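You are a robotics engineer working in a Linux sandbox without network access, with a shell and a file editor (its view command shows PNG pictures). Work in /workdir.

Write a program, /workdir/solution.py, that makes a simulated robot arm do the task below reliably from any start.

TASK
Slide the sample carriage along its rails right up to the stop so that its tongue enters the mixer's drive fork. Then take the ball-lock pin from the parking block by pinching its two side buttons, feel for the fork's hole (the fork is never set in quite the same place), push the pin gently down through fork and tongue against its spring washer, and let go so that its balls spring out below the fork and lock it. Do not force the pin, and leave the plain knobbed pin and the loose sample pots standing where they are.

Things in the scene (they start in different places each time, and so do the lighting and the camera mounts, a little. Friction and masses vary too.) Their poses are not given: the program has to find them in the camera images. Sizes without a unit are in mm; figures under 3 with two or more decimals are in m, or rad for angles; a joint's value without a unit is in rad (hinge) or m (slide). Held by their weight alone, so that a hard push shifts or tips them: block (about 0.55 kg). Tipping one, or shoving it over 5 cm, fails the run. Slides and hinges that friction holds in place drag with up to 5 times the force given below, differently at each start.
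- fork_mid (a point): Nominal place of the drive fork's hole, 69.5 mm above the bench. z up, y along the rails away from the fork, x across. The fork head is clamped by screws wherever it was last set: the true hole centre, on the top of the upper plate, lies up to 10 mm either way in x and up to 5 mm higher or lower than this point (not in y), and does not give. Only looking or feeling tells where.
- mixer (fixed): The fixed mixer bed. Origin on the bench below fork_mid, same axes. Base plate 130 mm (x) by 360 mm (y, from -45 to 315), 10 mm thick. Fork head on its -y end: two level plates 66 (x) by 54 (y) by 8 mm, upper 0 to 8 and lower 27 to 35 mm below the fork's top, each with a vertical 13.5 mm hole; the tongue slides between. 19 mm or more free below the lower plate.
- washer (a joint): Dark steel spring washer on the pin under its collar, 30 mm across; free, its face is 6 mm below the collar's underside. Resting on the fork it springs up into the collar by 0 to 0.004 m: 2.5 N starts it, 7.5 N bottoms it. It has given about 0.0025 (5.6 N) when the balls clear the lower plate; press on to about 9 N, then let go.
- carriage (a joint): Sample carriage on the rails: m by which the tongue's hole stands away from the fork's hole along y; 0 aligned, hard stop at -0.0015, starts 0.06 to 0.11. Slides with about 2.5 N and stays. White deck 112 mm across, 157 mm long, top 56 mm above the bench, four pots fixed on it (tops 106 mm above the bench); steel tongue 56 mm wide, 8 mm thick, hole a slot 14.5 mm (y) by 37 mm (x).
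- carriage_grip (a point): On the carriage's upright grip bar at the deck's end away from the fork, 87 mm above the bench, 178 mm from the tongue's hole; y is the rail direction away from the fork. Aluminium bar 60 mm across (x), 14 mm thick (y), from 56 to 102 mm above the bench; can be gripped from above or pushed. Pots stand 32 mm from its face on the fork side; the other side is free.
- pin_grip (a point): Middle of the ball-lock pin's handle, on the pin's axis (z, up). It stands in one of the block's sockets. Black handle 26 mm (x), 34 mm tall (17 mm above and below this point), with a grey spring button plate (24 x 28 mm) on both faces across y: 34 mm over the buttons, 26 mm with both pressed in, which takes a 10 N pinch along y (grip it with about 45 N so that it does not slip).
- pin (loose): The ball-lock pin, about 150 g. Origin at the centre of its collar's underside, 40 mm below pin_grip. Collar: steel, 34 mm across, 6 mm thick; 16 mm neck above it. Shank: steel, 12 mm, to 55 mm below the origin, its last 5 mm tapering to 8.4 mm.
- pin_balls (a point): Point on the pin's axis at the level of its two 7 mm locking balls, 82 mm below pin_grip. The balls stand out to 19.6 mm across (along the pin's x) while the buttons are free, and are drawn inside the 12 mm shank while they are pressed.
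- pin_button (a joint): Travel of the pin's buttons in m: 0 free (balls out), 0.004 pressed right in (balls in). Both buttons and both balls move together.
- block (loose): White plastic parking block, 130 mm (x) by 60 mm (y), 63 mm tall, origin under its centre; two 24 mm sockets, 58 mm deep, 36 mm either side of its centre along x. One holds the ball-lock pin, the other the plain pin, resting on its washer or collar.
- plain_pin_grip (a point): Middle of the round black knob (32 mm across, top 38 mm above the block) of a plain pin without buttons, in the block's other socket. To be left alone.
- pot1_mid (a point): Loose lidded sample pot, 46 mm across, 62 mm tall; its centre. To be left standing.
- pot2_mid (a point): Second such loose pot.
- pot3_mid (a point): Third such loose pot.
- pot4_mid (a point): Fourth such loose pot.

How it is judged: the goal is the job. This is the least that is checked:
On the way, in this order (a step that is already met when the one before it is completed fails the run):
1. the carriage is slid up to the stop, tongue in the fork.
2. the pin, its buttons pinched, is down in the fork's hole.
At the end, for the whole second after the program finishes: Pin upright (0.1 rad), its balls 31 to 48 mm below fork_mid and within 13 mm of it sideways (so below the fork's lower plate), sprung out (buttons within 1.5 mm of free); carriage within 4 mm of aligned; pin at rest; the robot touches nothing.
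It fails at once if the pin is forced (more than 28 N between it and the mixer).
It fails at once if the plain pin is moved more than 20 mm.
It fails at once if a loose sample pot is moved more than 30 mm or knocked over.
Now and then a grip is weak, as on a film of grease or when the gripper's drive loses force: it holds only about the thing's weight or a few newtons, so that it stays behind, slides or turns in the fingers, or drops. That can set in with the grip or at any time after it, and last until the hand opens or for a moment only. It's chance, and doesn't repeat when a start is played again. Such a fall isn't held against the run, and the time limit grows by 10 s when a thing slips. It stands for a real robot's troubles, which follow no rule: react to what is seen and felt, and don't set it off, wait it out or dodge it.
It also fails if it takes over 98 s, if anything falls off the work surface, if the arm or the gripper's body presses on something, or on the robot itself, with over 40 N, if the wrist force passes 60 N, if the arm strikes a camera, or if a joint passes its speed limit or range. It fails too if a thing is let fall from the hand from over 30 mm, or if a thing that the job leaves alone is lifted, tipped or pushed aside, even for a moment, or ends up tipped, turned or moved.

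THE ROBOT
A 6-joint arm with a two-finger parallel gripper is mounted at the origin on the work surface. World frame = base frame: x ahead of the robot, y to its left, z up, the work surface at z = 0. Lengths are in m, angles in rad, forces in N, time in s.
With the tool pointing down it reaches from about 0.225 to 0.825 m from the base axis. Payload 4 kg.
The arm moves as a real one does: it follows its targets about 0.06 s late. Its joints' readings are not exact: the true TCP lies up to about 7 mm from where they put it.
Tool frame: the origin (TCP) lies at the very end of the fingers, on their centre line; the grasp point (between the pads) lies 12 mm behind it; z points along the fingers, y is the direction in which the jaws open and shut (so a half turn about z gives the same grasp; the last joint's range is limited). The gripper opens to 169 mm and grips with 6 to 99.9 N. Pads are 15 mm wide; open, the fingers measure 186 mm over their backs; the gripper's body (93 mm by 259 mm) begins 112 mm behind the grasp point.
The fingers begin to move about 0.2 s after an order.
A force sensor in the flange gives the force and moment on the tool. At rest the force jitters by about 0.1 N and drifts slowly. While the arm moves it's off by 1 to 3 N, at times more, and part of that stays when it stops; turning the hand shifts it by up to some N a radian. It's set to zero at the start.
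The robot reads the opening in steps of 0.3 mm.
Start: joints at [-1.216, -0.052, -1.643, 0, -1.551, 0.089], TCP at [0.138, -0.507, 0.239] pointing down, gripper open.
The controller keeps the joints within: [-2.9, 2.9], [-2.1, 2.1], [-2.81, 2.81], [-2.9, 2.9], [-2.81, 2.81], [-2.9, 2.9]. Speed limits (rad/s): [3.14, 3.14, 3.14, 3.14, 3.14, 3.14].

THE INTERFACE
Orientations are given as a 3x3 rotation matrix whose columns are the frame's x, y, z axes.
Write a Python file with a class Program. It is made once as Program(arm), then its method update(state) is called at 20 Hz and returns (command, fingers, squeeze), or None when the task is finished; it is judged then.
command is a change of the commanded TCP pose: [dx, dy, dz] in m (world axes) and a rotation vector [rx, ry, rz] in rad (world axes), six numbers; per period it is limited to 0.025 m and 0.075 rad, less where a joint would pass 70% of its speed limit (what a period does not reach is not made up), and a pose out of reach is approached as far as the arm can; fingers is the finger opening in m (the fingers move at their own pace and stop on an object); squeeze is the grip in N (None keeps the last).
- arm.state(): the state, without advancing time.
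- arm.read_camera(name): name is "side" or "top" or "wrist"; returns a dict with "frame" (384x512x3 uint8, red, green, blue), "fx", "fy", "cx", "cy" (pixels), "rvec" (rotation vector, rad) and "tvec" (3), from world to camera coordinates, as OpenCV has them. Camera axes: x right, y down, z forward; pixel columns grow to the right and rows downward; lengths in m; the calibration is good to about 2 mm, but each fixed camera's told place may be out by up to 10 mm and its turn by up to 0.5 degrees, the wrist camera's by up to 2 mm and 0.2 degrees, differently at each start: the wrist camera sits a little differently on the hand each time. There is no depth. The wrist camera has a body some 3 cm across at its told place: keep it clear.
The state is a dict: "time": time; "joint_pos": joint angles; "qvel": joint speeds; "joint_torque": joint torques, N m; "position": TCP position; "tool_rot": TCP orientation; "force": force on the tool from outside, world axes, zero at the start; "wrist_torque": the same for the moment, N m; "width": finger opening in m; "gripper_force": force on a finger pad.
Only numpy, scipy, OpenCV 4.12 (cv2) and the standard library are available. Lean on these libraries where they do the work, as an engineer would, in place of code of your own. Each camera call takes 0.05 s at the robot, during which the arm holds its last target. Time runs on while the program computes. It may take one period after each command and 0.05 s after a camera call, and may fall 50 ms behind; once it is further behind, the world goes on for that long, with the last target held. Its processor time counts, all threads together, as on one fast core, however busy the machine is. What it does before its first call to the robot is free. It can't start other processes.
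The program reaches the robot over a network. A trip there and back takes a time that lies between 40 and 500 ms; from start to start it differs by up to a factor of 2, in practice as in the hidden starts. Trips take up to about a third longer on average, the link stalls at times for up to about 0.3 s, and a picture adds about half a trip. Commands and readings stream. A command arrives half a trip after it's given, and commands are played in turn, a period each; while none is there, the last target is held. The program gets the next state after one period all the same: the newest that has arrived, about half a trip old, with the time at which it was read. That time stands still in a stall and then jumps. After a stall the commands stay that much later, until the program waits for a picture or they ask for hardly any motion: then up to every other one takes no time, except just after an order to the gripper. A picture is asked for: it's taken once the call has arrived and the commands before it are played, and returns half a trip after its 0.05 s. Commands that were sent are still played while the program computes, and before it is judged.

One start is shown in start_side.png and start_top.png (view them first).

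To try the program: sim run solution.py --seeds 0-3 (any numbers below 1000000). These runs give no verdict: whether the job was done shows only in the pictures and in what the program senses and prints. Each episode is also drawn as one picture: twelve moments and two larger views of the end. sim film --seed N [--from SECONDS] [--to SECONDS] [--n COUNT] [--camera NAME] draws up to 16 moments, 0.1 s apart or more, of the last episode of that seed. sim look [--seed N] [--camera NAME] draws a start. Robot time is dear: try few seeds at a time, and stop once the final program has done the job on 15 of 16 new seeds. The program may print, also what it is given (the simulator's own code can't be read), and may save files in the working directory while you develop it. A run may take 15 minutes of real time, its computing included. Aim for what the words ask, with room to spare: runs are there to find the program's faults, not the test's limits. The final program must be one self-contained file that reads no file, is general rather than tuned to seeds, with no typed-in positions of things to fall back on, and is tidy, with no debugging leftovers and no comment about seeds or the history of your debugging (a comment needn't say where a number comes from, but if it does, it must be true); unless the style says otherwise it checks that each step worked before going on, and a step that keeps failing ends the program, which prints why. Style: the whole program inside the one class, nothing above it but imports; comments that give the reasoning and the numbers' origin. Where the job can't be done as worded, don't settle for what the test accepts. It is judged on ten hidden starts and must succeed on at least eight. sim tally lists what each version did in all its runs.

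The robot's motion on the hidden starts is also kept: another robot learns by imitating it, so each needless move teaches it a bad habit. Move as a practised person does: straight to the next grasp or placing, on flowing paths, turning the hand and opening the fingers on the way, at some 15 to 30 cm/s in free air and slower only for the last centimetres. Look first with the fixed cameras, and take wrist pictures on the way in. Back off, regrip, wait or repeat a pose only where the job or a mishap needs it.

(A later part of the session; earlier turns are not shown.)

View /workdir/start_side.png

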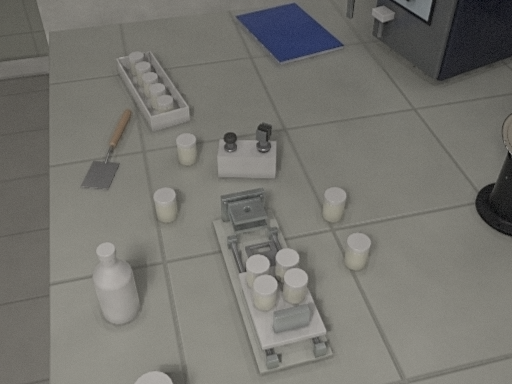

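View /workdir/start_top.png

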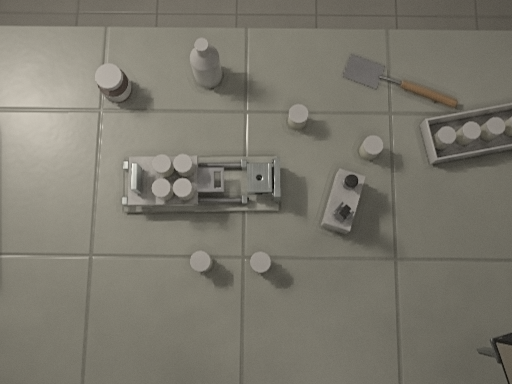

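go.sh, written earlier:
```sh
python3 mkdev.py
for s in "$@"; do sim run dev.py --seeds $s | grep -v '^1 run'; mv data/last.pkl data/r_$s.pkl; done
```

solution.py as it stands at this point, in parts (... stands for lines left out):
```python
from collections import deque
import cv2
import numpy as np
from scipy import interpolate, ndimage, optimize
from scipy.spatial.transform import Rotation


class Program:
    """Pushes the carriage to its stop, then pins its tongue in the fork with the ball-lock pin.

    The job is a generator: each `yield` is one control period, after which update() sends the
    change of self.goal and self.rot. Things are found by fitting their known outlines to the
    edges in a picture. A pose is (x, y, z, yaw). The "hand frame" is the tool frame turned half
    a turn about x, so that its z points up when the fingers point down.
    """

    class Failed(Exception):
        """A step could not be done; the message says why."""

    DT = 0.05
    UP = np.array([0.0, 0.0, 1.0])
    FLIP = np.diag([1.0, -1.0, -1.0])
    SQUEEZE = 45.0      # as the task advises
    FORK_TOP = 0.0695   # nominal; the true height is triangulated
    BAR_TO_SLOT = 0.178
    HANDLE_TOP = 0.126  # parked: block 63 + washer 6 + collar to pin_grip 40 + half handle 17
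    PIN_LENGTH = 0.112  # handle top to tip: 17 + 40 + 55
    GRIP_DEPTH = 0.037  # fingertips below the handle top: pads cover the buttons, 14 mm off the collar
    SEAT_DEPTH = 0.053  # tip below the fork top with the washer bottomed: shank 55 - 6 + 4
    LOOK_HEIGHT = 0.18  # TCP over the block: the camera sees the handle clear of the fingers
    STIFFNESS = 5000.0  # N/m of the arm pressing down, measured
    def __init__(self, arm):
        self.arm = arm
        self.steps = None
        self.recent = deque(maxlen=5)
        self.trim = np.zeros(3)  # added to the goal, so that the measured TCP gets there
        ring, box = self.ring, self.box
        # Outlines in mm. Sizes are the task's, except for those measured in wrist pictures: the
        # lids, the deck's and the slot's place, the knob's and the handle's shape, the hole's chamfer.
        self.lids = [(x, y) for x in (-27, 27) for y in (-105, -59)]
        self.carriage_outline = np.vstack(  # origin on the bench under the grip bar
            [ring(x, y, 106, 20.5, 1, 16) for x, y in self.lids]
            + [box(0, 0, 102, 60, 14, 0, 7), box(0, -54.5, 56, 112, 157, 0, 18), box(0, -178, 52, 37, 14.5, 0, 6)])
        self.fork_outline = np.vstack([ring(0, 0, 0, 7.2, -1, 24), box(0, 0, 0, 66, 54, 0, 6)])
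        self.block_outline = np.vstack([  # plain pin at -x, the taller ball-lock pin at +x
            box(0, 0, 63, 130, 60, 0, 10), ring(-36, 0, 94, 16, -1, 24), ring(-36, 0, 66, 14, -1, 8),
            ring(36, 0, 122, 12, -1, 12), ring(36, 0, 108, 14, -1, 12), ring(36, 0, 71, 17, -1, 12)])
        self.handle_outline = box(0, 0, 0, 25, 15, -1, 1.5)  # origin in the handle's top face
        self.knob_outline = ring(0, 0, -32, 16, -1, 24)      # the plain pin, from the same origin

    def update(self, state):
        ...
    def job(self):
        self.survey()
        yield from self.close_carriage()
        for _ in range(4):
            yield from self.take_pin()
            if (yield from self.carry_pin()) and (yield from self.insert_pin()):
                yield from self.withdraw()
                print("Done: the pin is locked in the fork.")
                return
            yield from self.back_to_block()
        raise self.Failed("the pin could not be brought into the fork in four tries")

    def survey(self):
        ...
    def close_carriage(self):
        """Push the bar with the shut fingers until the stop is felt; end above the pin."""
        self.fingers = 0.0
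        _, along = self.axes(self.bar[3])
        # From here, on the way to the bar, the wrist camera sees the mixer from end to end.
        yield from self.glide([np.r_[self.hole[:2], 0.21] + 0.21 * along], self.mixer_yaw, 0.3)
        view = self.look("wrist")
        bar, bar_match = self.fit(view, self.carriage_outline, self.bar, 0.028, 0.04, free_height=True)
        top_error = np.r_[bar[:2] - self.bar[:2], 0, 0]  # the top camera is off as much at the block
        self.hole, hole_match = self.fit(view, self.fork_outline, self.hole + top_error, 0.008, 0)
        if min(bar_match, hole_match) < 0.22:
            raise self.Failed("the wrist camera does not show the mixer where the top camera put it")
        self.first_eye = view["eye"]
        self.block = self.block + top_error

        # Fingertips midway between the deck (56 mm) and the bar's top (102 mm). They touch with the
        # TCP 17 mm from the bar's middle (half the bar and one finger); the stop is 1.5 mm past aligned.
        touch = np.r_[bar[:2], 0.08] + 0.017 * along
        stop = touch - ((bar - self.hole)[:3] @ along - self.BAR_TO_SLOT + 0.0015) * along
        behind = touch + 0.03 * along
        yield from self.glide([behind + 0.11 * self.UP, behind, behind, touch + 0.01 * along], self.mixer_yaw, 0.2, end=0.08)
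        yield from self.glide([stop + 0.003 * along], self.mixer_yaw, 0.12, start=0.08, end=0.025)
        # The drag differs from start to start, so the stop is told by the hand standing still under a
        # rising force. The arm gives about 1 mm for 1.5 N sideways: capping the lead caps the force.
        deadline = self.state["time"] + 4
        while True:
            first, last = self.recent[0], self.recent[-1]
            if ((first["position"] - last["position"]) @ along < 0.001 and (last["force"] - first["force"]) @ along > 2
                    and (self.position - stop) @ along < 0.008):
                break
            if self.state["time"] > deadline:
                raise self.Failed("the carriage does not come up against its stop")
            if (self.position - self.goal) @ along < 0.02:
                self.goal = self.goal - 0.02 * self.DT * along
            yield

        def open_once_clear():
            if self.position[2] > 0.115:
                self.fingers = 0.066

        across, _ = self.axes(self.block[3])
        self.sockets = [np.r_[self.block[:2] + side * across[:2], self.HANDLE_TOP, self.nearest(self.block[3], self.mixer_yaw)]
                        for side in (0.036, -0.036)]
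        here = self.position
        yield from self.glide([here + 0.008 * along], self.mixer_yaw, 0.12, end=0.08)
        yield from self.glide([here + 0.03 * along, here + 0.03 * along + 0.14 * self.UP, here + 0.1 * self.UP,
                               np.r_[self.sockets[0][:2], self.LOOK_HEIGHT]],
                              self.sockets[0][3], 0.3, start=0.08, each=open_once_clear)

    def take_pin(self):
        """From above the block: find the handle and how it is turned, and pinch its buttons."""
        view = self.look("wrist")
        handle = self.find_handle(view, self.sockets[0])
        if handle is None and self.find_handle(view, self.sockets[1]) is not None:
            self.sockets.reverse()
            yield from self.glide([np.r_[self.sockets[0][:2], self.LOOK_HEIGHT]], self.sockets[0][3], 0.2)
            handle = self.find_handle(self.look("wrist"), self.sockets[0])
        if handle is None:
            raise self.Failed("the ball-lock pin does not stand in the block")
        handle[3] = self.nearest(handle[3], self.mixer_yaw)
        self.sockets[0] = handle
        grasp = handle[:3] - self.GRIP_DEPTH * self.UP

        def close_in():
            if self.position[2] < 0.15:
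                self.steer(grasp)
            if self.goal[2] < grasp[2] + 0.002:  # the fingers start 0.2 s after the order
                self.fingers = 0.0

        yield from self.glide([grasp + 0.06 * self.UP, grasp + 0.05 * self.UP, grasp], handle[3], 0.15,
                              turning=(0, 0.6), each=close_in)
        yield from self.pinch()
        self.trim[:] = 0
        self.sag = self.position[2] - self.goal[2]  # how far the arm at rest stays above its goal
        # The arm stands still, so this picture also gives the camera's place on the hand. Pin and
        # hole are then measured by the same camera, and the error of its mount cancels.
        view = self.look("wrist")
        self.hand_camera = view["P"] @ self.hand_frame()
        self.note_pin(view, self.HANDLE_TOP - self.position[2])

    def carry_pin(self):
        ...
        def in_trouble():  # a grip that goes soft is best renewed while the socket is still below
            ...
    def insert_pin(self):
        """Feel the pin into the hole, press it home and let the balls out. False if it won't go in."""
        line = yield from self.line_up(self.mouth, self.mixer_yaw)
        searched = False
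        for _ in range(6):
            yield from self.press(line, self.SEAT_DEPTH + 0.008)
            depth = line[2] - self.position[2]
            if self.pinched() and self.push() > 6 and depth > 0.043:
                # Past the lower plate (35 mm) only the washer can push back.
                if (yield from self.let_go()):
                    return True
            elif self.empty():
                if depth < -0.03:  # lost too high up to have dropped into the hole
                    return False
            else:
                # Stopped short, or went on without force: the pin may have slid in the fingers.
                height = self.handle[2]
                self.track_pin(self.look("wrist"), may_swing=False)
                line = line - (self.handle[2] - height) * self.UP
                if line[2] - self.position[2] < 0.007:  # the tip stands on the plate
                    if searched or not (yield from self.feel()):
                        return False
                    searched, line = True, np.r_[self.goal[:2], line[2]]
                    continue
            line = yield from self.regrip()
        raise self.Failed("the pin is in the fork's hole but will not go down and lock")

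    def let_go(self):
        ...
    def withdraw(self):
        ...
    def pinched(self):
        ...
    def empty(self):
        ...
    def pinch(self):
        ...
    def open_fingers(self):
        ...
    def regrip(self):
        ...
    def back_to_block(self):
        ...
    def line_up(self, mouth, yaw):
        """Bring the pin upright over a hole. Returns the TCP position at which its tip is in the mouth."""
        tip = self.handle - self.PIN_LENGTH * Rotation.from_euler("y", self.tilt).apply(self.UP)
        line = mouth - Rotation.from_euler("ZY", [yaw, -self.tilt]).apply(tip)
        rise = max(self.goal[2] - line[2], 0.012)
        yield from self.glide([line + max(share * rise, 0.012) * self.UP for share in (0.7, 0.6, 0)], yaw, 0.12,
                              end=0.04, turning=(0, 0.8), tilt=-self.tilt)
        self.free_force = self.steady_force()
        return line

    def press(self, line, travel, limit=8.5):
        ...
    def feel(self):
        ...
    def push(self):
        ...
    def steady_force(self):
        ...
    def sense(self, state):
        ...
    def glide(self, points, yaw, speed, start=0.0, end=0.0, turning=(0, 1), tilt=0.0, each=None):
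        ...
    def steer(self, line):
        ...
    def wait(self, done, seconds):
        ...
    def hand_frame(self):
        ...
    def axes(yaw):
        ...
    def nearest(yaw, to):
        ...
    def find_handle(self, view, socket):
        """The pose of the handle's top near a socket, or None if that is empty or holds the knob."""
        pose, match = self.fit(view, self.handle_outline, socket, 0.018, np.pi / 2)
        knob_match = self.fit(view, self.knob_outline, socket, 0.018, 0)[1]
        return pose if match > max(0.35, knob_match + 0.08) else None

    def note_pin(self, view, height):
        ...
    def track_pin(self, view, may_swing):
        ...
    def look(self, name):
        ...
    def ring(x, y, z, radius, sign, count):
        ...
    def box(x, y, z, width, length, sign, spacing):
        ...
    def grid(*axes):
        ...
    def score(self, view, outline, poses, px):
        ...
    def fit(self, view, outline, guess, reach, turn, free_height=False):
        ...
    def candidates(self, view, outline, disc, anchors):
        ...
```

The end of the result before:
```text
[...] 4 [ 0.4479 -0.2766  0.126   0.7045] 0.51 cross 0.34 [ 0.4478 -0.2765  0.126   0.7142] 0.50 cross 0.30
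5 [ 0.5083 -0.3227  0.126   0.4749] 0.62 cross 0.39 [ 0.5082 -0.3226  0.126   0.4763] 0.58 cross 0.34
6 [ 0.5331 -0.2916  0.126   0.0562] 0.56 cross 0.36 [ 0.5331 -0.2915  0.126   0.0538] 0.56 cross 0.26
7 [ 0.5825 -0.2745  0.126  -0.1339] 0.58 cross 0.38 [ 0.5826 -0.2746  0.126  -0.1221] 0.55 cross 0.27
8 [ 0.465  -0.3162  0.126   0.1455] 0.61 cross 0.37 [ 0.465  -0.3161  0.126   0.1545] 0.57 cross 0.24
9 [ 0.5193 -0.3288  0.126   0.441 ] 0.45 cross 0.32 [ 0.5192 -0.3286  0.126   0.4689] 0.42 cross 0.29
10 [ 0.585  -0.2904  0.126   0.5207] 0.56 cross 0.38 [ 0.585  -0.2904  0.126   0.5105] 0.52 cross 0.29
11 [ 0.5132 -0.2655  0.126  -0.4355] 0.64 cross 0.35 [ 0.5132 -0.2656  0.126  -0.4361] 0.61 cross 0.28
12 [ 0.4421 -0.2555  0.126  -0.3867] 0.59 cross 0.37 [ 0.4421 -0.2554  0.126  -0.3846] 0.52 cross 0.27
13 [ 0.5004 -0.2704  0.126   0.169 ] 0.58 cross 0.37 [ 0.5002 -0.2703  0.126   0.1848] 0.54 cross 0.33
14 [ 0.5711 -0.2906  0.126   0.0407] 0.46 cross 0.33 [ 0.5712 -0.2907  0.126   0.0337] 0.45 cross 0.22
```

```bash
cd /workdir; python3 - <<'E'
s=open('solution.py').read()
def rep(a,b):
    global s
    assert s.count(a)==1,(s.count(a),a)
    s=s.replace(a,b)
rep('''        self.knob_outline = ring(0, 0, -32, 16, -1, 24)      # the plain pin, from the same origin
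''','''        buttons = box(0, 0, -3, 24, 34, -1, 2)
        self.free_handle_outline = np.vstack([self.handle_outline, buttons[buttons[:, 4] != 0]])
        self.knob_outline = ring(0, 0, -32, 16, -1, 24)  # the plain pin, from the same origin
''')
rep('self.fit(view, self.handle_outline, socket, 0.018','self.fit(view, self.free_handle_outline, socket, 0.018')
rep('max(0.35, knob_match + 0.08)','max(0.3, knob_match + 0.05)')
open('solution.py','w').write(s)
E
(echo "OFF=[0.006,0.002,0]"; cat inj_off.py) > iB.py
cat > iC.py <<'E'
class Program(Logged):
    n=0; fake=False
    def pinched(s): return s.fake or super().pinched()
    def carry_pin(s):
        s.n+=1
        if s.n==1:
            s.fingers=0.04; s.fake=True
            yield from s.wait(lambda:False,.4)
            g=super().carry_pin()
            while True:
                if s.goal[2]>0.10 and s.fingers==0.04: s.fingers=0
                if s.empty(): s.fake=False
                try: next(g)
                except StopIteration as e: return e.value
                yield
        if s.n==2:
            yield from s.open_fingers()
            yield from s.glide([s.goal+.016*s.UP],s.sockets[0][3],.05)
            yield from s.wait(lambda:False,.3)
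            yield from s.pinch()
            s.goal=s.goal
        return (yield from super().carry_pin())
E
cat > iE.py <<'E'
class Program(Logged):
    n=0; sq=45.
    def carry_pin(s):
        s.n+=1
        g=super().carry_pin()
        while True:
            if s.n==1 and s.goal[2]>0.095: s.sq=6.
            try: next(g)
            except StopIteration as e: return e.value
            yield
    k=0
    def press(s,line,travel,**k):
        for _ in super().press(line,travel,**k):
            if s.n==2 and s.k==0 and line[2]-s.position[2]>0.003: s.k=1; s.fingers=.04; s.t=s.state['time']
            if s.k==1 and s.state['time']>s.t+.4: s.k=2; s.fingers=0.
            yield
    def update(s,st):
        r=super().update(st)
        if s.fingers>0.04: s.sq=45.
        return r and (r[0],r[1],s.sq)
E
cat > iF.py <<'E'
class Program(Logged):
    def survey(s):
        super().survey(); s.block[3]+=np.pi
    n=0
    def press(s,line,travel,**k):
        s.n+=1
        if s.n==1:
            yield from super().press(line,0.045,**k)
            yield from s.open_fingers()
            yield from s.glide([s.goal-.009*s.UP],s.mixer_yaw,.03)
            yield from s.wait(lambda:False,.3)
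            s.fingers=0.
            yield from s.wait(lambda:False,.7)
            s.free_force=s.state['force']
        else: yield from super().press(line,travel,**k)
E
INJ=iB.py bash go.sh 15;  INJ=iC.py bash go.sh 16; INJ=iE.py bash go.sh 17; INJ=iF.py bash go.sh 18
```

```text
seed 15: ran (23.83 s, 0.36 s of it while the program computed)
  peaks (forces smoothed over 0.04 s; joint_speed as a share of its limit): {'wrist_N': 21.08, 'joint_speed': 0.41}
  printed:
    14.57 press end: depth 0.0 xy [-0.0003 -0.0001] F [0.5 0.3 6.7] trim [0.001  0.0002] w 0.0252
    14.72 FEEL
    17.97 feel -> True
    20.87 press end: depth 0.0529 xy [-0.0003  0.0003] F [-0.2  0.2  8.8] trim [0.001  0.0002] w 0.0252
    Done: the pin is locked in the fork.
    fits [0.39, 0.55, 0.39, 0.25, 0.34, 0.39, 0.56, 0.39, 0.45] peak push 10.3
seed 15 drawn, picture: /workdir/pics/film_31_15.png
seed 16: ran (26.22 s, 0.42 s of it while the program computed)
  peaks (forces smoothed over 0.04 s; joint_speed as a share of its limit): {'wrist_N': 19.57, 'joint_speed': 0.42}
  printed:
    12.18 BACK_TO_BLOCK
    12.73 back_to_block -> None
    18.27 PIN MOVED [-0.0001  0.0016  0.0359] [-0.0001  0.0016  0.018 ] 0.0
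    23.07 press end: depth 0.0542 xy [-0.0015  0.0008] F [-2.4 -0.1  8.9] trim [-0.0006  0.001 ] w 0.0252
    Done: the pin is locked in the fork.
    fits [0.42, 0.66, 0.49, 0.26, 0.48, 0.55, 0.21, 0.47, 0.11, 0.55, 0.38] peak push 13.4
seed 16 drawn, picture: /workdir/pics/film_32_16.png
seed 17: ran (26.64 s, 0.45 s of it while the program computed)
  peaks (forces smoothed over 0.04 s; joint_speed as a share of its limit): {'wrist_N': 23.27, 'joint_speed': 0.27}
  printed:
    11.03 BACK_TO_BLOCK
    13.23 press end: depth 0.0491 xy [-0.0013  0.0002] F [-0.1  0.3  4.4] trim [-0.  0.] w 0.0306
    14.67 back_to_block -> None
    23.52 press end: depth 0.0587 xy [0.0005 0.0005] F [ 0.6 -1.   8.6] trim [0.0013 0.0004] w 0.0249
    Done: the pin is locked in the fork.
    fits [0.43, 0.55, 0.54, 0.29, 0.41, 0.66, 0.6, 0.24, 0.39, 0.42, 0.76, 0.71] peak push 10.3
seed 17 drawn, picture: /workdir/pics/film_33_17.png
seed 18: ran (25.16 s, 0.48 s of it while the program computed)
  peaks (forces smoothed over 0.04 s; joint_speed as a share of its limit): {'wrist_N': 24.4, 'joint_speed': 0.43}
  printed:
    18.18 press end: depth 0.046 xy [-0.0003  0.0006] F [-1.3  0.3  0.4] trim [0.0011 0.0004] w 0.0252
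    20.1 PIN MOVED [-0.0009  0.0008  0.0353] [-0.0009  0.0008  0.045 ] 0.0
    20.1 REGRIP
    21.47 regrip -> [ 0.5681 -0.0141  0.1458]
    22.12 press end: depth 0.052 xy [0.0001 0.0003] F [-4.1 -0.6 10. ] trim [0.0007 0.0004] w 0.0252
    Done: the pin is locked in the fork.
    fits [0.33, 0.51, 0.27, 0.39, 0.52, 0.29, 0.48, 0.29, 0.34, 0.47, 0.59, 0.29, 0.52, 0.67] peak push 13.6
seed 18 drawn, picture: /workdir/pics/film_34_18.png
```

```bash
cd /workdir; cat > t5.py <<'E'
import pickle,numpy as np,cv2
from solution import Program
class A:
    def read_camera(s,n): return s.c
    def state(s): return s.c['st']
a=A();p=Program(a);I=[]
def V(c): a.c=c; return p.look('x')
for k in range(18):
    L,P,N=pickle.load(open(f'data/r_{k}.pkl','rb'))
    a.c=None
    pics=iter(P[:2]);lk=p.look;p.look=lambda n:(setattr(a,'c',next(pics)),lk(n))[1];p.survey();p.look=lk
    v=V(P[3]);st=P[4]['st'];g=np.r_[st['position'][:2],.126,0];g2=g-np.r_[.072*p.axes(p.block[3])[0],0]
    e=[]
    for c in P[5:]:
        w=V(c);q=w['P']@np.r_[g[:3],1];q=q[:2]/q[2]
        if 30<q[0]<480 and 30<q[1]<260 and np.linalg.norm(c['st']['position'][:2]-g[:2])>.1: e.append(round(float(p.fit(w,p.free_handle_outline,g,.018,1.57)[1]),2))
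    print(k,*[f'{p.fit(v,p.free_handle_outline,x,.018,1.57)[1]:.2f}/{p.fit(v,p.knob_outline,x,.018,0)[1]:.2f}' for x in (g,g2)],e)
    I.append(cv2.resize(P[3]['frame'][160:240,200:280,::-1],None,fx=4,fy=4,interpolation=cv2.INTER_CUBIC))
cv2.imwrite('m.png',np.vstack([np.hstack(I[k:k+6]) for k in (0,6,12)]))
E
python3 t5.py
```

View /workdir/m.png

```text
0 0.61/0.28 0.29/0.42 []
1 0.54/0.20 0.27/0.44 []
2 0.57/0.26 0.26/0.50 []
3 0.55/0.30 0.28/0.36 []
4 0.50/0.27 0.25/0.33 []
5 0.58/0.34 0.25/0.33 []
6 0.56/0.24 0.28/0.61 []
7 0.55/0.29 0.31/0.51 []
8 0.57/0.25 0.28/0.42 []
9 0.42/0.27 0.24/0.31 []
10 0.52/0.33 0.28/0.45 []
11 0.61/0.26 0.30/0.60 []
12 0.52/0.28 0.30/0.40 []
13 0.54/0.23 0.26/0.48 []
14 0.45/0.20 0.24/0.40 []
15 0.39/0.25 0.22/0.38 []
16 0.49/0.28 0.25/0.44 []
17 0.54/0.27 0.28/0.40 []
```

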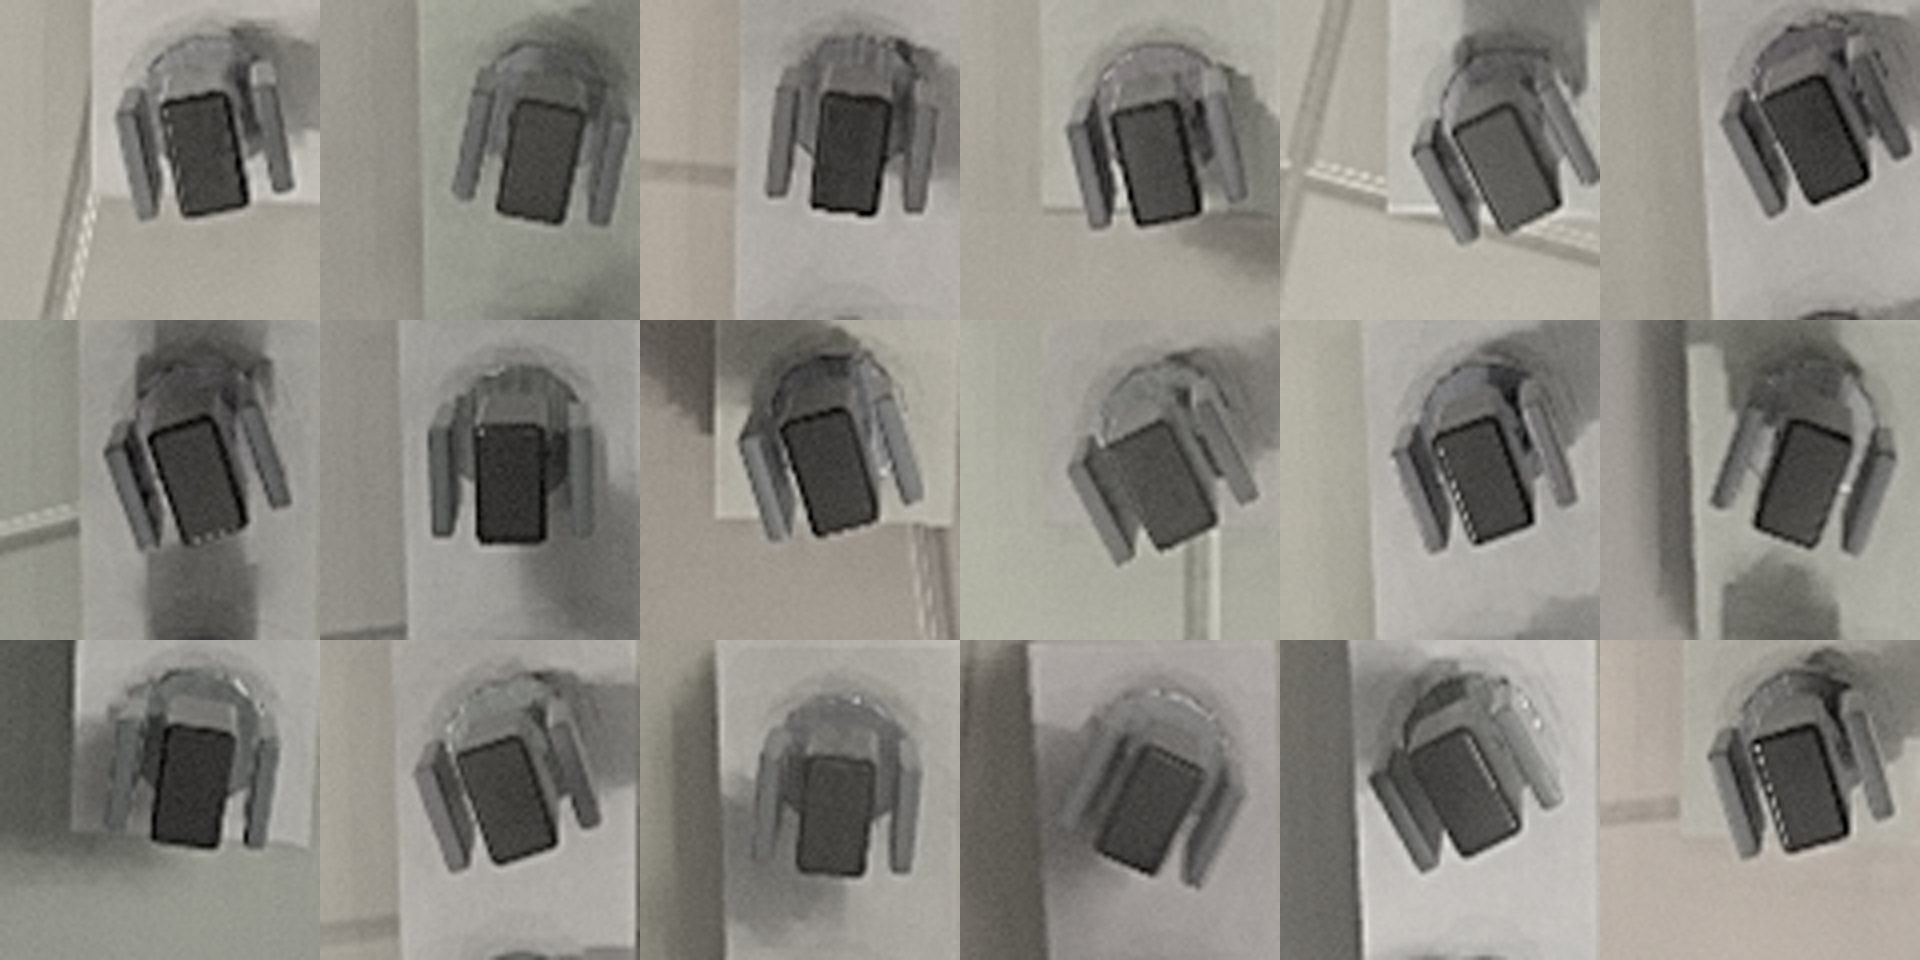

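```bash
cd /workdir; python3 - <<'E'
s=open('solution.py').read()
def rep(a,b):
    global s
    assert s.count(a)==1,(s.count(a),a)
    s=s.replace(a,b)
rep('max(0.3, knob_match + 0.05)','max(0.27, knob_match + 0.03)')
a=s.index('        # The drag differs');b=s.index('            if self.state["time"] > deadline:\n                raise self.Failed("the carriage')
s=s[:a]+'''        # The drag differs from start to start, so the stop is told by the hand standing still while the
        # force rises above it. The arm gives about 1 mm for 1.5 N sideways: capping the lead caps the force.
        drag = self.steady_force() @ along
        deadline = self.state["time"] + 4
        while not ((self.recent[0]["position"] - self.position) @ along < 0.001
                   and self.state["force"] @ along > drag + 4 and (self.position - stop) @ along < 0.008):
'''+s[b:]
rep('''            elif self.empty():
                if depth < -0.03:  # lost too high up to have dropped into the hole
                    return False
            else:
''','''            elif not self.empty():
''')
rep('''                    if searched or not (yield from self.feel()):''','''                    print("The tip has missed the hole; feeling for it.")
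                    if searched or not (yield from self.feel()):''')
rep('''            line = yield from self.regrip()
''','''            print("The pin is in the hole but not pressed home with a firm grip; gripping it anew.")
            line = yield from self.regrip()
''')
rep('''            yield from self.back_to_block()
''','''            print("The pin slipped or did not find the hole; starting again from the block.")
            yield from self.back_to_block()
''')
rep('''end=0.04, turning=(0, 0.8), tilt=-self.tilt)''','''end=0.04, turning=(0, 0.8), tilt=-self.tilt, each=self.empty)''')
rep('''        ring, box = self.ring, self.box
        # Outlines in mm. Sizes are the task's, except for those measured in wrist pictures: the
        # lids, the deck's and the slot's place, the knob's and the handle's shape, the hole's chamfer.
''','''        self.sag = 0.0           # how far the arm at rest stays above its goal
        self.free_force = None   # what the force sensor reads while the pin touches nothing
        # What has been seen, filled in as the job goes on.
        self.bar = self.hole = self.block = self.mixer_yaw = None
        self.sockets = None      # poses for a handle's top over each socket, the ball-lock pin's first
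        self.first_eye = None    # where the wrist camera first saw the hole from
        self.mouth = None        # the hole's centre on the fork's top, height included
        self.hand_camera = None  # the wrist camera's projection from the hand frame
        self.handle = self.pivot_x = self.tilt = None  # the held pin, in the hand frame

        ring, box = self.ring, self.box
        # Outlines in mm. Sizes are the task's, except for those read off camera pictures: the lids, the
        # deck's and the slot's place, the plain pin's shape, the handle's top face and the hole's chamfer.
''')
rep("self.sag = self.position[2] - self.goal[2]  # how far the arm at rest stays above its goal","self.sag = self.position[2] - self.goal[2]")
rep('''    edges in a picture. A pose is (x, y, z, yaw). The "hand frame" is the tool frame turned half
    a turn about x, so that its z points up when the fingers point down.
''','''    edges in a picture; a clear match scores 0.35 to 0.8. A pose is (x, y, z, yaw). The "hand frame"
    is the tool frame turned half a turn about x, so that its z points up when the fingers point down.
''')
rep('''raise self.Failed("the ball-lock pin does not stand in the block")''','''raise self.Failed("the ball-lock pin does not stand in the block; if it has fallen, it must be put back")''')
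open('solution.py','w').write(s)
E
sed -n 1,400p solution.py; wc solution.py
```

```text
from collections import deque

import cv2
import numpy as np
from scipy import interpolate, ndimage, optimize
from scipy.spatial.transform import Rotation


class Program:
    """Pushes the carriage to its stop, then pins its tongue in the fork with the ball-lock pin.

    The job is a generator: each `yield` is one control period, after which update() sends the
    change of self.goal and self.rot. Things are found by fitting their known outlines to the
    edges in a picture; a clear match scores 0.35 to 0.8. A pose is (x, y, z, yaw). The "hand frame"
    is the tool frame turned half a turn about x, so that its z points up when the fingers point down.
    """

    class Failed(Exception):
        """A step could not be done; the message says why."""

    DT = 0.05
    UP = np.array([0.0, 0.0, 1.0])
    FLIP = np.diag([1.0, -1.0, -1.0])
    SQUEEZE = 45.0      # as the task advises
    FORK_TOP = 0.0695   # nominal; the true height is triangulated
    BAR_TO_SLOT = 0.178
    HANDLE_TOP = 0.126  # parked: block 63 + washer 6 + collar to pin_grip 40 + half handle 17
    PIN_LENGTH = 0.112  # handle top to tip: 17 + 40 + 55
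    GRIP_DEPTH = 0.037  # fingertips below the handle top: pads cover the buttons, 14 mm off the collar
    SEAT_DEPTH = 0.053  # tip below the fork top with the washer bottomed: shank 55 - 6 + 4
    LOOK_HEIGHT = 0.18  # TCP over the block: the camera sees the handle clear of the fingers
    STIFFNESS = 5000.0  # N/m of the arm pressing down, measured

    def __init__(self, arm):
        self.arm = arm
        self.steps = None
        self.recent = deque(maxlen=5)
        self.trim = np.zeros(3)  # added to the goal, so that the measured TCP gets there
        self.sag = 0.0           # how far the arm at rest stays above its goal
        self.free_force = None   # what the force sensor reads while the pin touches nothing
        # What has been seen, filled in as the job goes on.
        self.bar = self.hole = self.block = self.mixer_yaw = None
        self.sockets = None      # poses for a handle's top over each socket, the ball-lock pin's first
        self.first_eye = None    # where the wrist camera first saw the hole from
        self.mouth = None        # the hole's centre on the fork's top, height included
        self.hand_camera = None  # the wrist camera's projection from the hand frame
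        self.handle = self.pivot_x = self.tilt = None  # the held pin, in the hand frame

        ring, box = self.ring, self.box
        # Outlines in mm. Sizes are the task's, except for those read off camera pictures: the lids, the
        # deck's and the slot's place, the plain pin's shape, the handle's top face and the hole's chamfer.
        self.lids = [(x, y) for x in (-27, 27) for y in (-105, -59)]
        self.carriage_outline = np.vstack(  # origin on the bench under the grip bar
            [ring(x, y, 106, 20.5, 1, 16) for x, y in self.lids]
            + [box(0, 0, 102, 60, 14, 0, 7), box(0, -54.5, 56, 112, 157, 0, 18), box(0, -178, 52, 37, 14.5, 0, 6)])
        self.fork_outline = np.vstack([ring(0, 0, 0, 7.2, -1, 24), box(0, 0, 0, 66, 54, 0, 6)])
        self.block_outline = np.vstack([  # plain pin at -x, the taller ball-lock pin at +x
            box(0, 0, 63, 130, 60, 0, 10), ring(-36, 0, 94, 16, -1, 24), ring(-36, 0, 66, 14, -1, 8),
            ring(36, 0, 122, 12, -1, 12), ring(36, 0, 108, 14, -1, 12), ring(36, 0, 71, 17, -1, 12)])
        self.handle_outline = box(0, 0, 0, 25, 15, -1, 1.5)  # origin in the handle's top face
        buttons = box(0, 0, -3, 24, 34, -1, 2)
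        self.free_handle_outline = np.vstack([self.handle_outline, buttons[buttons[:, 4] != 0]])
        self.knob_outline = ring(0, 0, -32, 16, -1, 24)  # the plain pin, from the same origin

    def update(self, state):
        self.sense(state)
        if self.steps is None:
            self.goal, self.rot = self.position, np.array(state["tool_rot"])
            self.sent, self.sent_rot = self.goal, self.rot
            self.fingers = state["width"]
            self.steps = self.job()
        try:
            next(self.steps)
        except StopIteration:
            return None
        except self.Failed as why:
            print("Stopped:", why)
            return None
        shift = self.goal + self.trim - self.sent
        turn = Rotation.from_matrix(self.rot @ self.sent_rot.T).as_rotvec()
        self.sent, self.sent_rot = self.sent + shift, self.rot
        return np.r_[shift, turn], self.fingers, self.SQUEEZE

    # ------------------------------------------------------------------ the job

    def job(self):
        self.survey()
        yield from self.close_carriage()
        for _ in range(4):
            yield from self.take_pin()
            if (yield from self.carry_pin()) and (yield from self.insert_pin()):
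                yield from self.withdraw()
                print("Done: the pin is locked in the fork.")
                return
            print("The pin slipped or did not find the hole; starting again from the block.")
            yield from self.back_to_block()
        raise self.Failed("the pin could not be brought into the fork in four tries")

    def survey(self):
        """Find the carriage, the fork and the block with the fixed cameras, good to some 2 cm."""
        top, side = self.look("top"), self.look("side")
        # The four lids look alike from either end; only the right reading has a fork in line.
        found = []
        for guess in self.candidates(top, self.carriage_outline, self.ring(0, 0, 106, 20.5, 1, 12), self.lids):
            bar, bar_match = self.fit(top, self.carriage_outline, guess, 0.008, 0.08)
            across, along = self.axes(bar[3])
            places = np.array([np.r_[bar[:2] + (x * across - (self.BAR_TO_SLOT + gap) * along)[:2], self.FORK_TOP, bar[3]]
                               for gap in np.arange(0, 0.122, 0.002) for x in np.arange(-0.016, 0.017, 0.002)])
            guess = places[self.score(top, self.fork_outline, places, 1).argmax()]
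            hole, hole_match = self.fit(top, self.fork_outline, guess, 0.003, 0)
            found.append((bar_match + hole_match, bar, hole))
        match, self.bar, self.hole = max(found, key=lambda f: f[0])
        if match < 0.6:
            raise self.Failed("the top camera does not show the carriage and the fork")
        # From above both pins are dark spots; the side camera shows which is the taller.
        found = []
        for guess in self.candidates(top, self.block_outline, self.ring(0, 0, 94, 16, -1, 12), [(-36, 0)]):
            block, match = self.fit(top, self.block_outline, guess, 0.006, 0.1)
            found.append((match + self.fit(side, self.block_outline, block, 0.035, 0.05)[1], block))
        match, self.block = max(found, key=lambda f: f[0])
        if match < 0.4:
            raise self.Failed("the fixed cameras do not show the block with its pins")
        # Jaws along the rails, the way round that keeps the last joint near its middle.
        self.mixer_yaw = self.nearest(self.bar[3], np.arctan2(self.hole[1], self.hole[0]))

    def close_carriage(self):
        """Push the bar with the shut fingers until the stop is felt; end above the pin."""
        self.fingers = 0.0
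        _, along = self.axes(self.bar[3])
        # From here, on the way to the bar, the wrist camera sees the mixer from end to end.
        yield from self.glide([np.r_[self.hole[:2], 0.21] + 0.21 * along], self.mixer_yaw, 0.3)
        view = self.look("wrist")
        bar, bar_match = self.fit(view, self.carriage_outline, self.bar, 0.028, 0.04, free_height=True)
        top_error = np.r_[bar[:2] - self.bar[:2], 0, 0]  # the top camera is off as much at the block
        self.hole, hole_match = self.fit(view, self.fork_outline, self.hole + top_error, 0.008, 0)
        if min(bar_match, hole_match) < 0.22:
            raise self.Failed("the wrist camera does not show the mixer where the top camera put it")
        self.first_eye = view["eye"]
        self.block = self.block + top_error

        # Fingertips midway between the deck (56 mm) and the bar's top (102 mm). They touch with the
        # TCP 17 mm from the bar's middle (half the bar and one finger); the stop is 1.5 mm past aligned.
        touch = np.r_[bar[:2], 0.08] + 0.017 * along
        stop = touch - ((bar - self.hole)[:3] @ along - self.BAR_TO_SLOT + 0.0015) * along
        behind = touch + 0.03 * along
        yield from self.glide([behind + 0.11 * self.UP, behind, behind, touch + 0.01 * along], self.mixer_yaw, 0.2, end=0.08)
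        yield from self.glide([stop + 0.003 * along], self.mixer_yaw, 0.12, start=0.08, end=0.025)
        # The drag differs from start to start, so the stop is told by the hand standing still while the
        # force rises above it. The arm gives about 1 mm for 1.5 N sideways: capping the lead caps the force.
        drag = self.steady_force() @ along
        deadline = self.state["time"] + 4
        while not ((self.recent[0]["position"] - self.position) @ along < 0.001
                   and self.state["force"] @ along > drag + 4 and (self.position - stop) @ along < 0.008):
            if self.state["time"] > deadline:
                raise self.Failed("the carriage does not come up against its stop")
            if (self.position - self.goal) @ along < 0.02:
                self.goal = self.goal - 0.02 * self.DT * along
            yield

        def open_once_clear():
            if self.position[2] > 0.115:
                self.fingers = 0.066

        across, _ = self.axes(self.block[3])
        self.sockets = [np.r_[self.block[:2] + side * across[:2], self.HANDLE_TOP, self.nearest(self.block[3], self.mixer_yaw)]
                        for side in (0.036, -0.036)]
        here = self.position
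        yield from self.glide([here + 0.008 * along], self.mixer_yaw, 0.12, end=0.08)
        yield from self.glide([here + 0.03 * along, here + 0.03 * along + 0.14 * self.UP, here + 0.1 * self.UP,
                               np.r_[self.sockets[0][:2], self.LOOK_HEIGHT]],
                              self.sockets[0][3], 0.3, start=0.08, each=open_once_clear)

    def take_pin(self):
        """From above the block: find the handle and how it is turned, and pinch its buttons."""
        view = self.look("wrist")
        handle = self.find_handle(view, self.sockets[0])
        if handle is None and self.find_handle(view, self.sockets[1]) is not None:
            self.sockets.reverse()
            yield from self.glide([np.r_[self.sockets[0][:2], self.LOOK_HEIGHT]], self.sockets[0][3], 0.2)
            handle = self.find_handle(self.look("wrist"), self.sockets[0])
        if handle is None:
            raise self.Failed("the ball-lock pin does not stand in the block; if it has fallen, it must be put back")
        handle[3] = self.nearest(handle[3], self.mixer_yaw)
        self.sockets[0] = handle
        grasp = handle[:3] - self.GRIP_DEPTH * self.UP

        def close_in():
            if self.position[2] < 0.15:
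                self.steer(grasp)
            if self.goal[2] < grasp[2] + 0.002:  # the fingers start 0.2 s after the order
                self.fingers = 0.0

        yield from self.glide([grasp + 0.06 * self.UP, grasp + 0.05 * self.UP, grasp], handle[3], 0.15,
                              turning=(0, 0.6), each=close_in)
        yield from self.pinch()
        self.trim[:] = 0
        self.sag = self.position[2] - self.goal[2]
        # The arm stands still, so this picture also gives the camera's place on the hand. Pin and
        # hole are then measured by the same camera, and the error of its mount cancels.
        view = self.look("wrist")
        self.hand_camera = view["P"] @ self.hand_frame()
        self.note_pin(view, self.HANDLE_TOP - self.position[2])

    def carry_pin(self):
        """Bring the pin over the fork and look for the hole. False if the grip failed on the way."""
        socket = self.sockets[0]

        def in_trouble():  # a grip that goes soft is best renewed while the socket is still below
            return self.empty() or (not self.pinched() and np.linalg.norm(self.goal[:2] - socket[:2]) < 0.005)

        # Straight up out of the socket, then across with the tip 60 mm above the fork: that clears
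        # the plain pin, and from there the camera sees the hole past the collar.
        above = self.goal + 0.125 * self.UP
        hover = np.r_[self.hole[:2], self.FORK_TOP + 0.06 + self.PIN_LENGTH - self.GRIP_DEPTH]
        if not (yield from self.glide([above, above, above, hover], self.mixer_yaw, 0.28, turning=(0.35, 1), each=in_trouble)):
            return False
        view = self.look("wrist")
        if self.empty():
            return False
        self.track_pin(view, may_swing=True)

        outline = self.fork_outline  # the pin hides the plate's rear half
        outline = outline[(outline[:, 0] > 0.004) | (np.hypot(outline[:, 0], outline[:, 1]) < 0.01)]
        hole, match = self.fit(view, outline, np.r_[self.hole[:3], self.mixer_yaw], 0.008, 0)
        if match < 0.25:
            return False
        # The first wrist picture saw the hole from along the rails: the two rays cross at its height.
        _, along = self.axes(self.mixer_yaw)
        old_ray, ray = (r / r[2] for r in (self.first_eye - self.hole[:3], view["eye"] - hole[:3]))
        height = (hole - self.hole)[:3] @ along / ((old_ray - ray) @ along)
        self.mouth = hole[:3] + np.clip(height, -0.009, 0.009) * ray
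        return True

    def insert_pin(self):
        """Feel the pin into the hole, press it home and let the balls out. False if it won't go in."""
        line = yield from self.line_up(self.mouth, self.mixer_yaw)
        searched = False
        for _ in range(6):
            yield from self.press(line, self.SEAT_DEPTH + 0.008)
            depth = line[2] - self.position[2]
            if self.pinched() and self.push() > 6 and depth > 0.043:
                # Past the lower plate (35 mm) only the washer can push back.
                if (yield from self.let_go()):
                    return True
            elif not self.empty():
                # Stopped short, or went on without force: the pin may have slid in the fingers.
                height = self.handle[2]
                self.track_pin(self.look("wrist"), may_swing=False)
                line = line - (self.handle[2] - height) * self.UP
                if line[2] - self.position[2] < 0.007:  # the tip stands on the plate
                    print("The tip has missed the hole; feeling for it.")
                    if searched or not (yield from self.feel()):
                        return False
                    searched, line = True, np.r_[self.goal[:2], line[2]]
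                    continue
            print("The pin is in the hole but not pressed home with a firm grip; gripping it anew.")
            line = yield from self.regrip()
        raise self.Failed("the pin is in the fork's hole but will not go down and lock")

    def let_go(self):
        """Ease the fingers off while they still hold the pin down; True if the buttons follow them.

        The buttons can only do that when the balls are free below the fork. At 32 mm their spring
        presses on a pad with nearly 5 N (measured)."""
        self.fingers = 0.032
        yield from self.wait(lambda: self.state["width"] > 0.0315, 1.5)
        return (yield from self.wait(lambda: self.state["width"] > 0.0305 and self.state["gripper_force"] > 2, 0.3))

    def withdraw(self):
        yield from self.open_fingers()
        yield from self.glide([self.goal + 0.08 * self.UP], self.mixer_yaw, 0.2)
        locked = np.r_[self.mouth + (self.PIN_LENGTH - self.SEAT_DEPTH) * self.UP, self.mixer_yaw]
        if self.fit(self.look("wrist"), self.handle_outline, locked, 0.005, 0.3)[1] < 0.25:
            raise self.Failed("the pin is not seen in the fork after letting go")

    # ------------------------------------------------------------------ grip and contact

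    def pinched(self):
        """Both buttons right in (26 mm, which takes 10 N), with force to spare."""
        return 0.022 < self.state["width"] < 0.0275 and self.state["gripper_force"] > 20

    def empty(self):
        return self.state["width"] < 0.02

    def pinch(self):
        for _ in range(3):
            self.fingers = 0.0
            yield from self.wait(lambda: self.empty() or (self.pinched() and self.state["gripper_force"] > 35), 1.5)
            if self.pinched():
                return
            yield from self.open_fingers()
        raise self.Failed("the fingers do not get a firm pinch on the pin's buttons")

    def open_fingers(self):
        self.fingers = 0.046  # 6 mm clear of either button, and well short of the carriage's pots
        if not (yield from self.wait(lambda: self.state["width"] > 0.042, 2.0)):
            raise self.Failed("the fingers do not open")

    def regrip(self):
        """Take a new grip on the pin in the fork's hole, where it stands by itself. Returns the new line."""
        self.goal = np.r_[self.goal[:2], self.position[2] - self.sag]
        yield from self.open_fingers()
        # Let go, the pin sinks until its balls or its washer carry it: look for it along the hole's axis.
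        view = self.look("wrist")
        heights = self.mouth[2] + self.PIN_LENGTH - np.arange(0.004, self.SEAT_DEPTH + 0.004, 0.001)
        matches = self.score(view, self.handle_outline, self.grid(*self.mouth[:2], heights, self.mixer_yaw), 2)
        if matches.max() < 0.2:
            raise self.Failed("the pin slipped and does not stand in the fork's hole")
        top = heights[matches.argmax()]
        yield from self.glide([np.r_[self.mouth[:2], top - self.GRIP_DEPTH - self.sag]], self.mixer_yaw, 0.08)
        yield from self.pinch()
        self.note_pin(self.look("wrist"), top - self.position[2])
        self.free_force = self.state["force"]
        return np.r_[self.mouth[:2], self.mouth[2] + self.PIN_LENGTH - self.handle[2]]

    def back_to_block(self):
        """After a mishap: put the pin, if still held, back in its socket, and get set to take it anew."""
        socket = self.sockets[0]
        if not self.empty():
            parked = 0.049  # the tip's depth with the washer resting on the block
            mouth = socket[:3] - (self.PIN_LENGTH - parked) * self.UP
            if np.linalg.norm(self.goal[:2] - socket[:2]) > 0.02:
                hover = np.r_[socket[:2], self.FORK_TOP + 0.06 + self.PIN_LENGTH - self.handle[2]]
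                yield from self.glide([np.r_[self.goal[:2], hover[2]]] * 3 + [hover], socket[3], 0.25,
                                      turning=(0.3, 1), tilt=-self.tilt)
                line = yield from self.line_up(mouth, socket[3])
            else:  # only just lifted: straight back down
                line = np.r_[socket[:2], mouth[2] + self.PIN_LENGTH - self.handle[2]]
                yield from self.glide([np.r_[line[:2], self.goal[2]]], socket[3], 0.1)
                yield from self.wait(lambda: False, 0.3)  # the force reads true only once the arm has stopped
                self.free_force = self.state["force"]
            yield from self.press(line, parked, limit=5)
            self.track_pin(self.look("wrist"), may_swing=False)
            if not self.empty() and self.position[2] + self.handle[2] - self.PIN_LENGTH > mouth[2] - 0.02:
                raise self.Failed("the pin does not go back into its socket")
            yield from self.open_fingers()
        self.fingers = 0.066
        self.trim[:] = 0
        look = np.r_[socket[:2], self.LOOK_HEIGHT]
        rise = np.r_[self.goal[:2], max(self.goal[2], look[2])]
        yield from self.glide([rise, rise, look], socket[3], 0.25, turning=(0.5, 1))

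    def line_up(self, mouth, yaw):
        """Bring the pin upright over a hole. Returns the TCP position at which its tip is in the mouth."""
        tip = self.handle - self.PIN_LENGTH * Rotation.from_euler("y", self.tilt).apply(self.UP)
        line = mouth - Rotation.from_euler("ZY", [yaw, -self.tilt]).apply(tip)
        rise = max(self.goal[2] - line[2], 0.012)
        yield from self.glide([line + max(share * rise, 0.012) * self.UP for share in (0.7, 0.6, 0)], yaw, 0.12,
                              end=0.04, turning=(0, 0.8), tilt=-self.tilt, each=self.empty)
        self.free_force = self.steady_force()
        return line

    def press(self, line, travel, limit=8.5):
        """Lower the pin from `line` until it pushes back with `limit`, is lost or is `travel` deep."""
        deadline = self.state["time"] + 10
        while self.state["time"] < deadline and not self.empty():
            depth = line[2] - self.position[2]
            if depth < -0.005 and abs(self.push()) < 3:
                self.free_force = self.steady_force()
            if depth > travel or self.push() > (min(limit, 6) if depth < 0.007 else limit):
                return
            side = (self.state["force"] - self.free_force)[:2]
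            strength = np.linalg.norm(side)
            if strength > 1.5 and depth > -0.003 and self.fresh:  # the taper and the bore guide the hand
                self.trim[:2] += 0.00005 * min(strength - 1.5, 4) * side / strength
            elif -0.015 < depth < -0.001:
                self.steer(line)
            # Slow at the mouth and on the washer, and slower as the force builds up.
            speed = np.interp(line[2] - self.goal[2], [-0.012, -0.002, 0.006, 0.010, 0.048, 0.052],
                              [0.04, 0.011, 0.011, 0.025, 0.025, 0.015]) * np.clip(1 - self.push() / 11, 0, 1)
            # Readings come late, so the goal may lead the last one only by what gives 15 N at the
            # mouth and 21 N inside, however the link stalls. The pin stands 28 N.
            lead = (15 if depth < 0.007 else 21) / self.STIFFNESS
            floor = min(self.position[2], line[2] + 0.003) - self.sag - lead
            self.goal = np.r_[self.goal[:2], min(self.goal[2], max(floor, self.goal[2] - speed * self.DT))]
            yield

    def feel(self):
        """Slide the tip over the plate in a spiral, pressing with 5 N, until it dips into the hole."""
        centre, level, angle = self.goal[:2], self.position[2], 0.0
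        pitch = 0.0035 / (2 * np.pi)  # the taper finds the hole from 2.5 mm off, so the turns overlap
        z = level - self.sag - 4 / self.STIFFNESS
        deadline = self.state["time"] + 15
        while pitch * angle < 0.010 and self.state["time"] < deadline and not self.empty():
            if self.position[2] < level - 0.0015:
                self.goal = np.r_[self.position[:2], z]
                return True
            if self.fresh and self.push() < 2:  # nothing under the tip: stay there and sink
                z -= 0.007 * self.DT
            elif self.fresh:
                angle += 0.010 * self.DT / (pitch * np.hypot(1, angle))
                z += 0.15 * min(self.push() - 5, 3) / self.STIFFNESS
            self.goal = np.r_[centre + pitch * angle * np.array([np.cos(angle), np.sin(angle)]), z]
            yield
        return False

    def push(self):
        return self.state["force"][2] - self.free_force[2]

    def steady_force(self):
  577  4271 33811 solution.py
```

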